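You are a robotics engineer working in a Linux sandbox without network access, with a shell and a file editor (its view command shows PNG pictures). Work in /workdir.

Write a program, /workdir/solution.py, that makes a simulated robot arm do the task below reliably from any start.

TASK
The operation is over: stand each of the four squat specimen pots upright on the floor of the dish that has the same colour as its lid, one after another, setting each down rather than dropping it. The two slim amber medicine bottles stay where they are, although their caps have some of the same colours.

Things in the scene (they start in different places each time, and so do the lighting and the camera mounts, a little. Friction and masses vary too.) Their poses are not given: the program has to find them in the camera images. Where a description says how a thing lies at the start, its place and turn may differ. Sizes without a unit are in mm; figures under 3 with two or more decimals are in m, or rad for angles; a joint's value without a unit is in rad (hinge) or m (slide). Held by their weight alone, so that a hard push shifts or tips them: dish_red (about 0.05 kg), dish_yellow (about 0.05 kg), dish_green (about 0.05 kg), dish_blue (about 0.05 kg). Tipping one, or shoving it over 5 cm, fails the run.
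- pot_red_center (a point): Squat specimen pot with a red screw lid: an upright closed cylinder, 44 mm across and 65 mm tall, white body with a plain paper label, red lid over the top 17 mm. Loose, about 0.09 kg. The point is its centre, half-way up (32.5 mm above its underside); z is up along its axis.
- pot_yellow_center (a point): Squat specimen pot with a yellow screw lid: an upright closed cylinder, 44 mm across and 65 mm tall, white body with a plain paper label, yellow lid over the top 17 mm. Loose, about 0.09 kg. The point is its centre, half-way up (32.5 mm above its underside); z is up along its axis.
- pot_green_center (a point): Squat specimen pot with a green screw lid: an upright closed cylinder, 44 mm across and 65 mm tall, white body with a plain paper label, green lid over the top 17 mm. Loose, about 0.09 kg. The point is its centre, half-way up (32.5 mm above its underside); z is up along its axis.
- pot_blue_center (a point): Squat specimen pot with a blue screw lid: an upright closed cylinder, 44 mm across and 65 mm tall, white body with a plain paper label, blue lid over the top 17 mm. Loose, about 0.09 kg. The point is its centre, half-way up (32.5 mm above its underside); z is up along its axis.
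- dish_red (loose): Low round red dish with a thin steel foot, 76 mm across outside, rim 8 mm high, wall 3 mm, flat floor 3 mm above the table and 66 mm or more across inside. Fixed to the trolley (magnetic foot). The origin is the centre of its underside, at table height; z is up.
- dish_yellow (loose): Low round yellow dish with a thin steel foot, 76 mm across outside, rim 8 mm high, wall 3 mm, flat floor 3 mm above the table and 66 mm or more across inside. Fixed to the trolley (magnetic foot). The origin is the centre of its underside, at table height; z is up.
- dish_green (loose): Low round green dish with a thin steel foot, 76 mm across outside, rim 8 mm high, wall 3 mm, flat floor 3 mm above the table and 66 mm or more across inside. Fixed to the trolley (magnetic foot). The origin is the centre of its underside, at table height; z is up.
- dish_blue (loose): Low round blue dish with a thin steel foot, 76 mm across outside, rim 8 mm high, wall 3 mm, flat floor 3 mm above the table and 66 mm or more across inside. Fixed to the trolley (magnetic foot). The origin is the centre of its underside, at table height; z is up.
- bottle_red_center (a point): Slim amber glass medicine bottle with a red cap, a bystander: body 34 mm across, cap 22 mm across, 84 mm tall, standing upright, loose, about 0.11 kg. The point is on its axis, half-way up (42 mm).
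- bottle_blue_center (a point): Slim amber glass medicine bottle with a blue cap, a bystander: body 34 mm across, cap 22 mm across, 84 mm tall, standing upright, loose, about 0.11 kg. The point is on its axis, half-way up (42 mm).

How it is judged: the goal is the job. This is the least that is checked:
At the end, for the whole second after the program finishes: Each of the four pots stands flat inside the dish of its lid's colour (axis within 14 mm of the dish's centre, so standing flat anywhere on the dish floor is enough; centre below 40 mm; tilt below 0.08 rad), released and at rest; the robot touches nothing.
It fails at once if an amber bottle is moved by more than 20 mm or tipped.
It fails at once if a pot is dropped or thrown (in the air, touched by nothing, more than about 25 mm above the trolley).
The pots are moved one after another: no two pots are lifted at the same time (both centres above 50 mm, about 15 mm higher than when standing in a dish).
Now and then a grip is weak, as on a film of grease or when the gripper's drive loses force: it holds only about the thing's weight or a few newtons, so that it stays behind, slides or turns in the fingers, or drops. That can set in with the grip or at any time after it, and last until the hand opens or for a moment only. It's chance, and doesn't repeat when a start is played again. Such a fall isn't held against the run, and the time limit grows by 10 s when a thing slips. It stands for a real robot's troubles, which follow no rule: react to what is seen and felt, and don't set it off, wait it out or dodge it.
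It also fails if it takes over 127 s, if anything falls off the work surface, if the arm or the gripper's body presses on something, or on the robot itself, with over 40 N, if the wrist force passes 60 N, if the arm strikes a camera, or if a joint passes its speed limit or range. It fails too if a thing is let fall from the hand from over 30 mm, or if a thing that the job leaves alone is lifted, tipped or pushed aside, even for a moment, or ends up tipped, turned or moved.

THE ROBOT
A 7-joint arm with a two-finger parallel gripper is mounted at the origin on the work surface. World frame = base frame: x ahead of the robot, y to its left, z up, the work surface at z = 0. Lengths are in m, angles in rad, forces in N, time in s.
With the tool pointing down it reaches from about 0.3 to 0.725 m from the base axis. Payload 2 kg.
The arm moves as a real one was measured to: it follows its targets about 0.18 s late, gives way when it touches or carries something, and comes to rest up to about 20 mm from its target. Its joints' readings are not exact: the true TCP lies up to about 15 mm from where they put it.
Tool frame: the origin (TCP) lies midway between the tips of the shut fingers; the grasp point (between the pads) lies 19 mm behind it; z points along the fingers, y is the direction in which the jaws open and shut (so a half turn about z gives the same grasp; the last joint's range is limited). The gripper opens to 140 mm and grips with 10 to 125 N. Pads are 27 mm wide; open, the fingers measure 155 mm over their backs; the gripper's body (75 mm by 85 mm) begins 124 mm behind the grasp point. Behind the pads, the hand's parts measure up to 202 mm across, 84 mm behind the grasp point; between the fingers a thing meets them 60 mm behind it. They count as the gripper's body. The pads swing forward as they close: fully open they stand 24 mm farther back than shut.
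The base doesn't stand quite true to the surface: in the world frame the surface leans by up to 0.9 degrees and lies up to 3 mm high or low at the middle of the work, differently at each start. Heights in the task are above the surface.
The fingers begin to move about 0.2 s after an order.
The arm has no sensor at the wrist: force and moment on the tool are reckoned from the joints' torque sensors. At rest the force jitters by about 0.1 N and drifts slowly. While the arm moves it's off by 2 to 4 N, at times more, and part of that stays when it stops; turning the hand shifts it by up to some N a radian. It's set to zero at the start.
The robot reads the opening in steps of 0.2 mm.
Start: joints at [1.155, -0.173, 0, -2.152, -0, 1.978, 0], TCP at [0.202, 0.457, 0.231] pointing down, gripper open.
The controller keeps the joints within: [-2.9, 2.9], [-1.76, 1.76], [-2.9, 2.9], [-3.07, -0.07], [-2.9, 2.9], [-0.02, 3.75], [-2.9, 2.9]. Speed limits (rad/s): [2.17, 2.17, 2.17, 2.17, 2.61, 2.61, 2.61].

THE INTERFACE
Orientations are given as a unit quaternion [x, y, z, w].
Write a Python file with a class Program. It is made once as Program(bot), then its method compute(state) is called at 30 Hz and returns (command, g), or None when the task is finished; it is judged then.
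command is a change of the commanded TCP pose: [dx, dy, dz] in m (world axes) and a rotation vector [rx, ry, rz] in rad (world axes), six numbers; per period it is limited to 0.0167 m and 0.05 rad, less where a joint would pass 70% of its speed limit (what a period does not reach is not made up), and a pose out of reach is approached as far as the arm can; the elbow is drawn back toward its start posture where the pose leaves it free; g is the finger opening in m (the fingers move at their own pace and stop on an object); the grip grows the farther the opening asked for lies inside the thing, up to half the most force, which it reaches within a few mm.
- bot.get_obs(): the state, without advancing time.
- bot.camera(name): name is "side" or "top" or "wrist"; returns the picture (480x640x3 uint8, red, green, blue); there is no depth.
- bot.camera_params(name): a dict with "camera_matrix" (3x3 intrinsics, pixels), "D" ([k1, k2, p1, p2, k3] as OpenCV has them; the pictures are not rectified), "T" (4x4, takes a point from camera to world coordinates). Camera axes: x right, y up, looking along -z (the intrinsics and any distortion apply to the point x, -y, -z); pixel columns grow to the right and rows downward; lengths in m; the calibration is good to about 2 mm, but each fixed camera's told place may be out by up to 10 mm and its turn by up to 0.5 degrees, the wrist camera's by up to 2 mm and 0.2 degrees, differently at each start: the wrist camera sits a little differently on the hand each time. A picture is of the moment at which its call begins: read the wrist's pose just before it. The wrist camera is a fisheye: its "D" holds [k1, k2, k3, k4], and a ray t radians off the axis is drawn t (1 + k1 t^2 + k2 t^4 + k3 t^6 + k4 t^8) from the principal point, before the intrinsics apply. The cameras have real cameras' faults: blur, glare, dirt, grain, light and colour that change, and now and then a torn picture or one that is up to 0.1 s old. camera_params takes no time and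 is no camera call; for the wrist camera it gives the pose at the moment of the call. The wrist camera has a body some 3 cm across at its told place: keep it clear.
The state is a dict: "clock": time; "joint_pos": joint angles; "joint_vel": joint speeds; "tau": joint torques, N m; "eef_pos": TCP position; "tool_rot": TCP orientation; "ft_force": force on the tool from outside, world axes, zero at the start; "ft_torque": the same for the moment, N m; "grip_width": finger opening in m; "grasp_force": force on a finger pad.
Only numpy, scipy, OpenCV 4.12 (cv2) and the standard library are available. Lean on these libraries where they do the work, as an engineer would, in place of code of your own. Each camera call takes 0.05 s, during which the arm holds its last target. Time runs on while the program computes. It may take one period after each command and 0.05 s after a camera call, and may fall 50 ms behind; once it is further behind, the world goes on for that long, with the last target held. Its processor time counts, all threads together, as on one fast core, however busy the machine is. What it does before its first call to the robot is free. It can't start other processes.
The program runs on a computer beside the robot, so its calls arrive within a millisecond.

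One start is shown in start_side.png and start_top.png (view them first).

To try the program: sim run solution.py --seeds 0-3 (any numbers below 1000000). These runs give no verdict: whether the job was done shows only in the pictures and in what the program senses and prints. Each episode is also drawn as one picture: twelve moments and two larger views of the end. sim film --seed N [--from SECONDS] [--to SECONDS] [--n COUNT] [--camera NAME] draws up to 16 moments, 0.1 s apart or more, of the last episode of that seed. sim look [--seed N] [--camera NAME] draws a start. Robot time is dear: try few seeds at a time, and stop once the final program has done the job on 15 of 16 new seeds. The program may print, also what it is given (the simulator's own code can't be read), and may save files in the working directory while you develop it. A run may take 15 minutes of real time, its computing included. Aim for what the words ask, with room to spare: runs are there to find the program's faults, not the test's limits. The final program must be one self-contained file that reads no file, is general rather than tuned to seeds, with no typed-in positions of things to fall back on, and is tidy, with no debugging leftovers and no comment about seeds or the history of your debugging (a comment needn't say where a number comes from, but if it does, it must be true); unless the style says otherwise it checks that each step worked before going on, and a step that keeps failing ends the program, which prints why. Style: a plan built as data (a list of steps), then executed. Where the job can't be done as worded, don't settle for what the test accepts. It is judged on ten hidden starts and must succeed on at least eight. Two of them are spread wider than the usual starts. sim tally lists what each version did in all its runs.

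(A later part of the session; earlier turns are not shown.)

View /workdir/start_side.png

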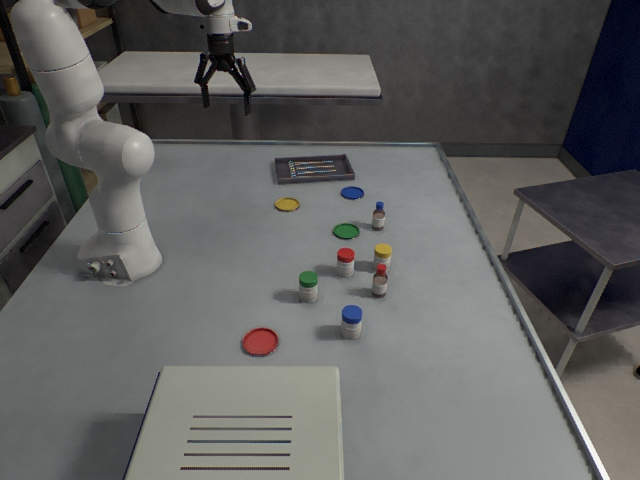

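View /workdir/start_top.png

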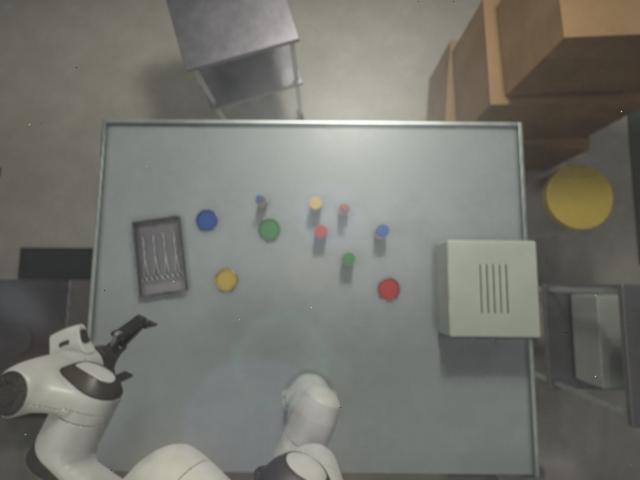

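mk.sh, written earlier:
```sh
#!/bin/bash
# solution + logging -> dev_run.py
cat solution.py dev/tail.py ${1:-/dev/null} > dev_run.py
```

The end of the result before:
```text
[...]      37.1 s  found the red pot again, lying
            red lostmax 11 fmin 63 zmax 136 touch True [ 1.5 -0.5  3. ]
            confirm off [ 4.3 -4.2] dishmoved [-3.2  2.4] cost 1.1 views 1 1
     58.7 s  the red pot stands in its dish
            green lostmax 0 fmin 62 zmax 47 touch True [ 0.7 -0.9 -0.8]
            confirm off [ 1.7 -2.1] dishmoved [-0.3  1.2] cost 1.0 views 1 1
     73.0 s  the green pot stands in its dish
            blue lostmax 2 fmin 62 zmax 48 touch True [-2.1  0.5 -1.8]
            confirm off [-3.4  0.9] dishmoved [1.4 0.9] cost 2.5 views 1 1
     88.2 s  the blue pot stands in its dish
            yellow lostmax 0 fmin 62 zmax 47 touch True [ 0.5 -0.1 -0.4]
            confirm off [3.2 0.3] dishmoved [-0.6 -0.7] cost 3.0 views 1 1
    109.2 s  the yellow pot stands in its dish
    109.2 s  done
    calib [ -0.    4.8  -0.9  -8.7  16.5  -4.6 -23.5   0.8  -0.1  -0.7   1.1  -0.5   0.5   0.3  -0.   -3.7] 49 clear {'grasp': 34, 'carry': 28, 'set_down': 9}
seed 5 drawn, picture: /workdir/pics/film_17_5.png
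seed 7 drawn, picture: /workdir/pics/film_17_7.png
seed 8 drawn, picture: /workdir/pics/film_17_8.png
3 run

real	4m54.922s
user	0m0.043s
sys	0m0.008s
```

```bash
cd /workdir; cat > dev/x4.py <<'E'
CARRY_LOW=0.019
_P.feel_grip=lambda s:None
_W=_P.watch_pot
def _w(s):
    c=s.act[1]; D=s.__dict__.setdefault('done',{}); a=s.arm; t=a.state['clock']
    far=np.linalg.norm(a.pose[:2,3]-s.things['dish',c].xy); gone=np.linalg.norm(a.pose[:2,3]-s.things['pot',c].xy)
    if c not in D and len(D)<2 and a.pose[2,3]<.06 and (gone>.04 if not D else far<.045):
        D[c]=t; a.opening=.046; print('%.1f loosen'%t,c,'far %.0f'%(far*1e3))
    if a.opening==.046 and t>D[c]+.1: a.opening=GRIP
    _W(s)
_P.watch_pot=_w
_C=_P.carry; _R=route
def _c(s,c):
    global route
    s.n=getattr(s,'n',0)+1
    route=(lambda *a:(_R(*a)[0],False)) if s.n==5 else _R
    yield from _C(s,c)
_P.carry=_c
E
dev/mk.sh dev/x4.py; time sim run dev_run.py --seeds 9,10
```

```text
seed 9: ran (110.28 s, 1.13 s of it while the program computed)
  peaks (forces smoothed over 0.04 s; joint_speed as a share of its limit): {'wrist_N': 9.46, 'joint_speed': 0.43}
  printed:
    id 18848_0642
    16.9 loosen yellow far 398
     18.1 s  carry yellow failed: the pot is slipping in the fingers
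            lostmax 10 fmin 0 zmax 43 [ 0.  4.  5.  6.  8.  9. 10. 10.]
            any foot [553.  -37.5   1.5] rel [1.2 0.5] axis [  0.   0. 100.] dishmoved [0.4 0.6] cost 0.9 views 2 2
     24.5 s  found the yellow pot again, standing
            yellow lostmax 1 fmin 62 zmax 44 touch True [ 0.3 -0.7  1.6]
            confirm off [ 0.2 -3.2] dishmoved [-1.5  1.9] cost 1.6 views 1 1
     38.8 s  the yellow pot stands in its dish
    49.0 loosen red far 44
            red lostmax 9 fmin 0 zmax 44 touch True [-0.3  1.6 11.9]
     50.5 s  set_down red failed: the pot touched something 12 mm above the dish's floor
            lostmax 9 fmin 0 zmax 44 [0. 0. 0. 1. 9. 9. 9. 9.]
            any foot [ 633.1 -216.3    1.5] rel [-1.3 -3.6] axis [  0.   0. 100.] dishmoved [ 1.3 -1.8] cost 3.8 views 2 2
     56.9 s  found the red pot again, standing
            red lostmax 0 fmin 33 zmax 43 touch True [-1.   0.9 -3.4]
            confirm off [-1.6  2.7] dishmoved [ 0.2 -2. ] cost 1.4 views 1 1
     70.2 s  the red pot stands in its dish
            green lostmax 0 fmin 62 zmax 136 touch True [ 0.2 -0.6 -0.6]
            confirm off [ 2.8 -0.6] dishmoved [-0.7  1.9] cost 3.1 views 1 1
     92.4 s  the green pot stands in its dish
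            blue lostmax 0 fmin 62 zmax 43 touch True [ 0.5  0.4 -1.1]
            confirm off [1.7 0.4] dishmoved [-1.9  0.9] cost 3.1 views 1 1
    108.8 s  the blue pot stands in its dish
    108.8 s  done
    calib [  0.    3.7   1.9 -10.6  14.9  -2.9 -19.4  -0.6  -0.3   0.1  -1.9   0.4   0.5   0.3   5.9  -7.6] 68 clear {'grasp': 34, 'carry': 30, 'let_go': 47, 'set_down': 31}
seed 10: ran (100.97 s, 1.15 s of it while the program computed)
  peaks (forces smoothed over 0.04 s; joint_speed as a share of its limit): {'wrist_N': 8.74, 'joint_speed': 0.43}
  printed:
    id 22825_0642
    15.8 loosen blue far 429
     16.4 s  carry blue failed: the pot is slipping in the fingers
            lostmax 21 fmin 0 zmax 43 [ 0.  0.  0.  0.  0.  3. 21. 21.]
            any foot [ 559.1 -177.3    1.5] rel [0.6 0.2] axis [  0.   0. 100.] dishmoved [ 0.  -0.6] cost 5.1 views 2 2
     24.5 s  found the blue pot again, standing
            blue lostmax 0 fmin 62 zmax 43 touch True [ 1.1 -0.4  1.2]
            confirm off [ 4.4 -1.6] dishmoved [-0.9 -0.1] cost 2.4 views 1 1
     41.1 s  the blue pot stands in its dish
    47.9 loosen green far 41
     48.5 s  carry green failed: the pot is slipping in the fingers
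            lostmax 11 fmin 0 zmax 43 [ 0.  0.  0.  0.  0.  9. 11. 11.]
            any foot [593.4 142.6   1.5] rel [-8.2  4.8] axis [  0.   0. 100.] dishmoved [-1.   1.7] cost 2.3 views 2 2
     55.7 s  found the green pot again, standing
            green lostmax 0 fmin 62 zmax 44 touch True [-1.8 -0.5 -2.4]
            confirm off [-3.6  0.6] dishmoved [ 1.7 -0.4] cost 2.6 views 1 1
     68.2 s  the green pot stands in its dish
            yellow lostmax 0 fmin 62 zmax 135 touch True [ 0.3  0.2 -0.8]
            confirm off [ 0.8 -1.4] dishmoved [-0.1  0.5] cost 2.5 views 1 1
     85.3 s  the yellow pot stands in its dish
            red lostmax 0 fmin 22 zmax 44 touch True [ 0.6  0.1 -2.8]
            confirm off [1.1 0.8] dishmoved [-0.  -0.3] cost 0.7 views 1 1
     99.5 s  the red pot stands in its dish
     99.5 s  done
    calib [ -0.    4.7  -0.2  -9.7  16.3  -1.3 -19.9   1.3   0.5   0.1   0.9  -1.6   0.4   0.1  -6.6  -4.6] 74 clear {'grasp': 28, 'carry': 26, 'let_go': 16, 'set_down': 48}
seed 9 drawn, picture: /workdir/pics/film_19_9.png
seed 10 drawn, picture: /workdir/pics/film_19_10.png
2 run

real	5m33.976s
user	0m0.037s
sys	0m0.015s
```

```bash
cd /workdir; sed -n '/^# -* motion/,$p' solution.py; awk 'length>120{print FILENAME": "FNR}' solution.py; python3 -m pyflakes solution.py 2>&1 | head
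```

```text
# ---------------------------------------------------------------- motion

class Arm:
    """Motions, as generators of commands.

    Friction holds each joint back, so the target sent leads the reference in the direction
    each joint last had to go.  A PID loop takes up the rest: it compares the hand's pose
    with the reference after lags that stand for the arm's own."""

    LAGS = (0.08, 0.08, 0.08)
    FRICTION = np.array([0.001, 0.009, 0.002, 0.009, 0.006, 0.009, 0.009])
    KP, KI, KD = 0.7, 3.0, 0.08
    MOST_ERROR = np.array([0.012] * 3 + [0.04] * 3)        # that the loop acts on
    MOST_FORCE = 22.0

    def __init__(self, bot, calibration):
        self.bot, self.calibration = bot, calibration
        self.opening = OPEN
        self.lead, self.integral = np.zeros(7), np.zeros(6)
        self.restart()
        self.note_rest()
        self.home, self.sent = self.q, self.read_pose

    def sense(self):
        self.state = self.bot.get_obs()
        self.q = np.array(self.state["joint_pos"])
        self.read_pose = pose_of(self.state["eef_pos"], Rotation.from_quat(self.state["tool_rot"]))
        self.pose = self.calibration.tool(self.q)

    def restart(self):
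        """Take the present pose as the reference."""
        self.sense()
        self.reference, self.aim = self.pose, displaced(self.read_pose, self.integral)
        self.lagged, self.clock = [self.pose] * len(self.LAGS), self.state["clock"] - PERIOD
        self.error = np.zeros(6)

    def note_rest(self):
        """Remember the force and the integral term from before a motion."""
        self.rest_force, self.rest_integral = np.array(self.state["ft_force"]), self.integral

    def can_reach(self, goal):
        """Whether the joints stay well within their limits at a pose."""
        q = self.q
        for _ in range(40):
            pose = self.calibration.tool(q)
            error, matrix = difference(goal, pose), jacobian(q, pose[:3, 3])
            error[5] = yaw_of(goal) - yaw_of(pose) if abs(error[5]) > 1 else error[5]
            if np.linalg.norm(error) < 0.002:
                return bool(np.all((q > JOINT_LIMITS[0] + 0.1) & (q < JOINT_LIMITS[1] - 0.1)) and q[3] < -0.7)
            inverse = np.linalg.pinv(matrix, rcond=0.01)
            change = inverse @ error + 0.2 * np.linalg.norm(error) * (np.eye(7) - inverse @ matrix) @ (self.home - q)
            q = q + change / max(1, abs(change).max() / 0.25)
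        return False

    def step(self, reference):
        self.sense()
        elapsed, self.clock = max(self.state["clock"] - self.clock, PERIOD), self.state["clock"]
        expected = self.reference
        for i, lag in enumerate(self.LAGS):
            share = 1 - np.exp(-elapsed / lag)
            expected = self.lagged[i] = displaced(self.lagged[i], share * difference(expected, self.lagged[i]))
        error = np.clip(difference(expected, self.pose), -self.MOST_ERROR, self.MOST_ERROR)
        push = self.KP * error + self.KD * (error - self.error) / elapsed
        self.error = error
        self.integral = self.integral + self.KI * PERIOD * error
        aim = displaced(reference @ np.linalg.inv(self.pose) @ self.read_pose, self.integral)
        matrix = jacobian(self.q, self.read_pose[:3, 3])
        joint_steps = np.linalg.pinv(matrix) @ difference(aim, self.aim)
        self.lead = np.clip(self.lead + 4 * joint_steps, -self.FRICTION, self.FRICTION)
        self.reference, self.aim = reference, aim
        yield from self.send(displaced(aim, matrix @ self.lead + push))

    def send(self, target):
        """One period's command toward a target, cut so that the controller loses none of it."""
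        command = difference(target, self.sent)
        joint_steps = np.linalg.pinv(jacobian(self.q, self.read_pose[:3, 3])) @ command
        command /= max(1, np.linalg.norm(command[:3]) / 0.016, np.linalg.norm(command[3:]) / 0.048,
                       abs(joint_steps).max() / 0.045)
        self.sent = displaced(self.sent, command)
        yield command
        self.sense()

    def wait(self, seconds):
        for _ in range(round(seconds / PERIOD)):
            yield np.zeros(6)
            self.sense()

    def relax(self):
        """Stop where the hand is, and take back the downward push built up on the way."""
        self.integral = self.integral + np.r_[np.clip(self.rest_integral[2] - self.integral[2], 0, 0.008) * UP, 0, 0, 0]
        self.lead = 0.5 * self.lead
        self.restart()
        for _ in range(3):
            yield from self.step(self.reference)

    def come_to_rest(self):
        for _ in range(20):
            before = self.pose
            yield from self.wait(0.1)
            change = difference(self.pose, before)
            if np.linalg.norm(change[:3]) < 0.0004 and np.linalg.norm(change[3:]) < 0.0012:
                return

    def move(self, goal, speed=0.35, tolerance=0.008, via=None, watch=None):
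        """Go to a pose, straight or along the points via; watch is called every period."""
        self.note_rest()
        start = self.reference
        way = np.array([start[:3, 3], goal[:3, 3]] if via is None else via)
        run = np.r_[0, np.cumsum(np.linalg.norm(np.diff(way, axis=0), axis=1))]
        spin = yaw_of(goal) - yaw_of(start)
        wrist_spin = spin - bearing(way[-1]) + bearing(way[0])
        spun = Rotation.from_rotvec(spin * UP).as_matrix()
        lean = Rotation.from_matrix(spun.T @ goal[:3, :3] @ start[:3, :3].T).as_rotvec()
        seconds = max(1.5 * run[-1] / speed, np.sqrt(6 * run[-1] / 0.7), 0.2,
                      1.3 * max(abs(spin), abs(wrist_spin)) + 2 * np.linalg.norm(lean))
        for t in np.linspace(0, 1, int(seconds / PERIOD) + 2)[1:]:
            share = t * t * (3 - 2 * t)
            turn = Rotation.from_rotvec(share * spin * UP) * Rotation.from_rotvec(share * lean)
            position = [np.interp(share * run[-1], run, column) for column in way.T]
            yield from self.step(pose_of(position, turn * Rotation.from_matrix(start[:3, :3])))
            self.guard(watch)
        for _ in range(75):
            before = self.pose
            yield from self.step(goal)
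            self.guard(watch)
            error, travel = difference(goal, self.pose), np.linalg.norm(self.pose[:3, 3] - before[:3, 3])
            if (np.linalg.norm(error[:3]) < tolerance and travel < tolerance / 5
                    and np.linalg.norm(error[3:]) < 0.01 + 5 * tolerance):
                return
        if np.linalg.norm(error[:3]) > tolerance + 0.003:
            raise StepFailed(f"the arm stays {1000 * np.linalg.norm(error[:3]):.0f} mm from its goal")

    def guard(self, watch):
        if np.linalg.norm(self.state["ft_force"] - self.rest_force) > self.MOST_FORCE:
            raise StepFailed("the hand has run into something")
        if watch:
            watch()

    def lower_until_touch(self, lowest, watch=None):
        """Creep down until the hand is pushed back or is at the lowest height; True on a touch."""
        self.note_rest()
        free = self.rest_force[2]
        forces = deque([free] * 3, maxlen=3)
        while self.pose[2, 3] > lowest and self.reference[2, 3] > lowest - 0.02:
            yield from self.step(shifted(self.reference, -0.02 * PERIOD * UP))
            forces.append(self.state["ft_force"][2])
            if watch:
                watch()
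            if np.mean(forces) - free > 6:
                return True
        return False

    def fingers(self, opening):
        """Ask for an opening and wait until the fingers have stopped."""
        self.opening = opening
        yield from self.wait(0.3)
        for _ in range(15):
            before = self.state["grip_width"]
            yield from self.wait(0.1)
            if abs(self.state["grip_width"] - before) < 0.0005:
                return


# ---------------------------------------------------------------- the job

Step = namedtuple("Step", "action colour")
FETCH = ("approach", "grasp", "carry", "set_down", "confirm")
RECOVER = ("let_go", "find")


class Program:
    def __init__(self, bot):
        self.bot = bot
        self.calibration = Calibration(bot.get_obs(), bot.camera_params("wrist")["T"])
        self.arm = Arm(bot, self.calibration)
        self.things = {}
        self.held = self.lid_watch = self.grip = self.placing = None
        self.next_watch = 0.0
        self.commands = self.run()

    def compute(self, state):
        command = next(self.commands, None)
        return None if command is None else (command, self.arm.opening)

    def say(self, text):
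        print(f"{self.bot.get_obs()['clock']:5.1f} s  {text}")

    def run(self):
        try:
            yield from self.survey()
        except StepFailed as why:
            self.say(f"giving up: {why}")
            return
        plan = [Step(action, colour) for colour in self.order() for action in FETCH]
        failures, placed = Counter(), []
        while plan:
            step = plan.pop(0)
            try:
                yield from getattr(self, step.action)(step.colour)
            except StepFailed as why:
                self.say(f"{step.action} {step.colour} failed: {why}")
                failures[step.colour] += 1
                if failures[step.colour] >= MOST_FAILURES:
                    self.say(f"giving up: the {step.colour} pot has failed {MOST_FAILURES} times")
                    with suppress(StepFailed):
                        yield from self.let_go(step.colour)
                    return
                placed = [colour for colour in placed if colour != step.colour]
                plan = self.replan(plan, step.colour, placed)
                continue
            if step.action == "confirm":
                placed.append(step.colour)
                self.say(f"the {step.colour} pot stands in its dish")
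        self.say("done")

    def order(self):
        """The colours, each time the nearest pot among those that can be carried low."""
        things, here, order = dict(self.things), self.arm.pose[:2, 3], []
        while len(order) < len(HUES):
            def drawback(colour):
                pot, dish = things["pot", colour], things["dish", colour]
                roomy = route(pot.xy, dish.xy, [t for t in things.values() if t not in (pot, dish)])[1]
                return not roomy, np.linalg.norm(pot.xy - here)

            colour = min((colour for colour in HUES if colour not in order), key=drawback)
            here = things["dish", colour].xy
            things["pot", colour] = things["pot", colour].moved_to(here)
            order.append(colour)
        return order

    def replan(self, plan, colour, placed):
        """Start one pot afresh, and at the end look again at placed pots near the mishap."""
        rest = [step for step in plan if step.colour != colour]
        near = [Step("confirm", other) for other in set(placed)
                if np.linalg.norm(self.things["dish", other].xy - self.arm.pose[:2, 3]) < 0.09]
        return [Step(action, colour) for action in RECOVER + FETCH] + rest + [s for s in near if s not in rest]

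    def others(self, *excluded):
        return [thing for thing in self.things.values() if thing not in excluded]

    # ------------------------------------------------------------ looking

    def look_from(self, pose):
        yield from self.arm.move(pose, tolerance=0.006)
        yield from self.arm.come_to_rest()
        return Picture(self.bot, "wrist", self.calibration)

    def survey(self):
        """Find all the things, from the top camera and as many wrist views as it takes."""
        pictures = [Picture(self.bot, "top", self.calibration)]
        for count, (xy, yaw) in enumerate(SURVEY_VIEWS, 1):
            pictures.append((yield from self.look_from(hand_at(xy, SURVEY_HEIGHT, yaw))))
            if count >= 3:
                for key in INVENTORY:
                    if key not in self.things:
                        self.identify(key, pictures, needed=2 if count < 5 else 1)
                if len(self.things) == len(INVENTORY):
                    self.calibration.solve()
                    self.arm.restart()
                    return
        raise StepFailed("cannot find " + ", ".join(f"the {colour} {kind}" for kind, colour in INVENTORY
                                                     if (kind, colour) not in self.things))

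    def identify(self, key, pictures, needed):
        """Find a thing in any of the pictures, and have enough wrist pictures confirm it."""
        for source in pictures:
            for thing in candidates(source, *key):
                seen = [(picture, sight(picture, thing, 0.055)) for picture in pictures if picture.on_wrist]
                seen = [(picture, there) for picture, there in seen if there]
                if len(seen) < needed:
                    continue
                thing = thing.moved_to(np.median([there.xy for _, there in seen], axis=0))
                if all(np.linalg.norm(thing.xy - other.xy) > 0.035 for other in self.things.values()):
                    self.things[key] = thing
                    for picture, there in seen:
                        self.calibration.add(thing, picture, there)
                    return

    def refresh(self, picture):
        """Bring the places of the nearby things, and the calibration, up to date."""
        for key, thing in list(self.things.items()):
            if thing.lying or np.linalg.norm(thing.xy - picture.eye[:2]) > 0.3:
                continue
            seen = sight(picture, thing, 0.03)
            if seen:
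                if thing.kind != "bottle" and np.linalg.norm(seen.xy - thing.xy) > 0.006:
                    thing = self.things[key] = seen
                self.calibration.add(thing, picture, seen)
        self.calibration.solve()

    def watch_pot(self):
        if self.arm.state["grip_width"] < 0.036:
            raise StepFailed("the pot has left the fingers")
        self.feel_grip()
        if self.arm.state["clock"] >= self.next_watch:
            if self.pot_has_moved():
                raise StepFailed("the pot is slipping in the fingers")
            self.next_watch = self.arm.state["clock"] + LidWatch.INTERVAL

    def feel_grip(self):
        if self.arm.state["grasp_force"] < FIRM_GRIP:
            self.grip = "weak"

    def pot_has_moved(self):
        """True if two frames running say so, since one may be torn."""
        return all(self.lid_watch.moved(Picture(self.bot, "wrist", self.calibration, steady=False), self.grip)
                   for _ in range(2))

    def pair_fit(self, colour):
        return PairFit(self.things["dish", colour], self.things.get(("bottle", colour)))

    def best_grasp(self, colour):
        """A pot at a dish may lean on its rim; jaws that close across the rim square it up."""
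        pot = self.things["pot", colour]
        offset = min((pot.xy - self.things["dish", other].xy for other in HUES), key=np.linalg.norm)
        jaw_line = unit(offset) if 0.003 < np.linalg.norm(offset) < 0.068 else (0, 0)
        return roomiest(grasps(pot), self.others(pot), self.arm, jaw_line)

    # ------------------------------------------------------------ the steps

    def approach(self, colour):
        self.refresh((yield from self.look_from(at_height(self.best_grasp(colour), TRAVEL_HEIGHT))))

    def grasp(self, colour):
        pot, arm, grasp = self.things["pot", colour], self.arm, self.best_grasp(colour)
        yield from arm.move(at_height(grasp, POT.height + 0.03), tolerance=0.004)
        yield from arm.move(grasp, speed=0.1, tolerance=0.0025)
        yield from arm.fingers(GRIP)
        if not 0.038 < arm.state["grip_width"] < 0.048:
            raise StepFailed(f"the fingers closed to {1000 * arm.state['grip_width']:.0f} mm")
        turn, tcp = arm.pose[:3, :3], arm.pose[:3, 3]
        in_jaws = np.array([1, 0, 1])       # the jaws centre the pot and square it up
        self.held = Thing("pot", colour, (pot.foot - tcp) @ turn * in_jaws, unit(pot.axis @ turn * in_jaws))
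        gripped = Thing("pot", colour, tcp + turn @ self.held.foot, turn @ self.held.axis)
        self.lid_watch = LidWatch(Picture(self.bot, "wrist", self.calibration), gripped)
        self.grip = "firm"
        if not self.lid_watch.seen:
            raise StepFailed("no lid is to be seen between the fingers")

    def carry(self, colour):
        pot, dish, arm = self.things["pot", colour], self.things["dish", colour], self.arm
        others = self.others(pot, dish)
        self.placing = roomiest(placings(self.held, dish), others, arm)
        way, roomy = route(arm.reference[:2, 3], self.placing[:2, 3], others)
        low = self.placing[2, 3] - DISH_FLOOR + CARRY_LOW
        height = low if roomy and not pot.lying else low + CARRY_HIGH - CARRY_LOW
        yield from arm.move(at_height(arm.reference, height), 0.2, 0.005, watch=self.watch_pot)
        yield from arm.move(at_height(self.placing, height), 0.22, 0.003 if height == low else 0.006,
                            via=np.c_[way, np.full(len(way), height)], watch=self.watch_pot)
        if height > low:
            yield from arm.move(at_height(self.placing, low), 0.2, 0.003, watch=self.watch_pot)

    def set_down(self, colour):
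        arm, floor = self.arm, self.placing[2, 3]
        touched = yield from arm.lower_until_touch(floor - 0.008, self.feel_grip)
        above = arm.pose[2, 3] - floor
        yield from arm.relax()
        too_high = above > (0.012 if self.things["pot", colour].lying else 0.004)
        if touched and too_high and self.grip == "firm" and not self.pot_has_moved():
            raise StepFailed(f"the pot touched something {1000 * above:.0f} mm above the dish's floor")
        yield from self.release(colour)

    def release(self, colour):
        """Open the fingers as far as the neighbours allow, and rise."""
        arm, others = self.arm, self.others(self.things["pot", colour])
        tall = [thing for thing in others if thing.kind != "dish"]
        yield from arm.fingers(next((opening for opening in (OPEN, 0.064)
                                     if clearance(arm.pose, hand_points(opening), tall) > 0.006), 0.056))
        if self.held:
            foot = arm.pose @ np.r_[self.held.foot, 1]
            self.things["pot", colour] = Thing("pot", colour, [foot[0], foot[1], DISH_FLOOR])
            self.held = None
        yield from arm.move(at_height(arm.reference, TRAVEL_HEIGHT), speed=0.2)
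        arm.opening = OPEN

    def confirm(self, colour):
        dish, pair = self.things["dish", colour], self.pair_fit(colour)
        for pose in viewpoints(dish.xy, self.arm.pose, half_span(self.others())):
            pair.add((yield from self.look_from(pose)), dish.xy, 0.12)
            if not pair.views:
                continue
            pot, dish = pair.standing_in_dish()
            showing = pair.views_showing(pot, dish)
            if showing and pair.cost(pot, dish) < 6.5 and np.linalg.norm(pot.xy - dish.xy) < 0.009:
                self.things["pot", colour] = pot
                return
            if showing >= 2:
                break
        raise StepFailed("the pot is not seen standing well inside its dish")

    def let_go(self, colour):
        """Put down whatever is still in the hand, and get clear."""
        arm = self.arm
        yield from arm.relax()
        if arm.opening == GRIP and arm.state["grip_width"] > 0.036:
            if arm.pose[2, 3] > POT.height + GRIP_HEIGHT:
                spot = self.free_spot(self.things["pot", colour])
                yield from arm.move(at_height(spot, arm.pose[2, 3]), speed=0.2)
                yield from arm.move(at_height(spot, POT.height + 0.005), speed=0.2)
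            yield from arm.lower_until_touch(GRIP_HEIGHT)
            yield from arm.relax()
        yield from self.release(colour)

    def free_spot(self, pot):
        """The nearest pose at which the hand, turned as it is, can stand a pot on the surface."""
        others, points, here = self.others(pot), hand_points(OPEN), at_height(self.arm.pose, GRIP_HEIGHT)
        for reach in np.arange(0, 0.4, 0.02):
            for side in CIRCLE[::2]:
                spot = shifted(here, np.r_[reach * side, 0])
                xy = spot[:2, 3]
                if (REACH[0] < np.linalg.norm(xy) < REACH[1] and abs(xy[1]) < half_span(others)
                        and all(np.linalg.norm(xy - thing.xy) > 0.075 for thing in others)
                        and clearance(spot, points, others) > 0.01):
                    return spot
        raise StepFailed("there is no free spot to put the pot down")

    def find(self, colour):
        """Find a pot after a mishap, however it has come to rest, and whatever it has moved."""
        last_place, pair = self.things["pot", colour].centre()[:2], self.pair_fit(colour)
        for pose in viewpoints(last_place, self.arm.pose, half_span(self.others())):
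            picture = yield from self.look_from(pose)
            self.refresh(picture)
            pair.add(picture, WORK_MIDDLE[:2], WORK_HALF_SIZE)
            if len(pair.views) < 2:
                continue
            pot, dish = pair.anywhere(last_place)
            if pair.views_showing(pot, dish) >= 2 and pair.cost(pot, dish) < 7:
                self.things["pot", colour] = pot
                if np.linalg.norm(dish.xy - self.things["dish", colour].xy) > 0.003:
                    self.things["dish", colour] = dish
                self.say(f"found the {colour} pot again, {'lying' if pot.lying else 'standing'}")
                return
        raise StepFailed("the pot is not to be seen")
```

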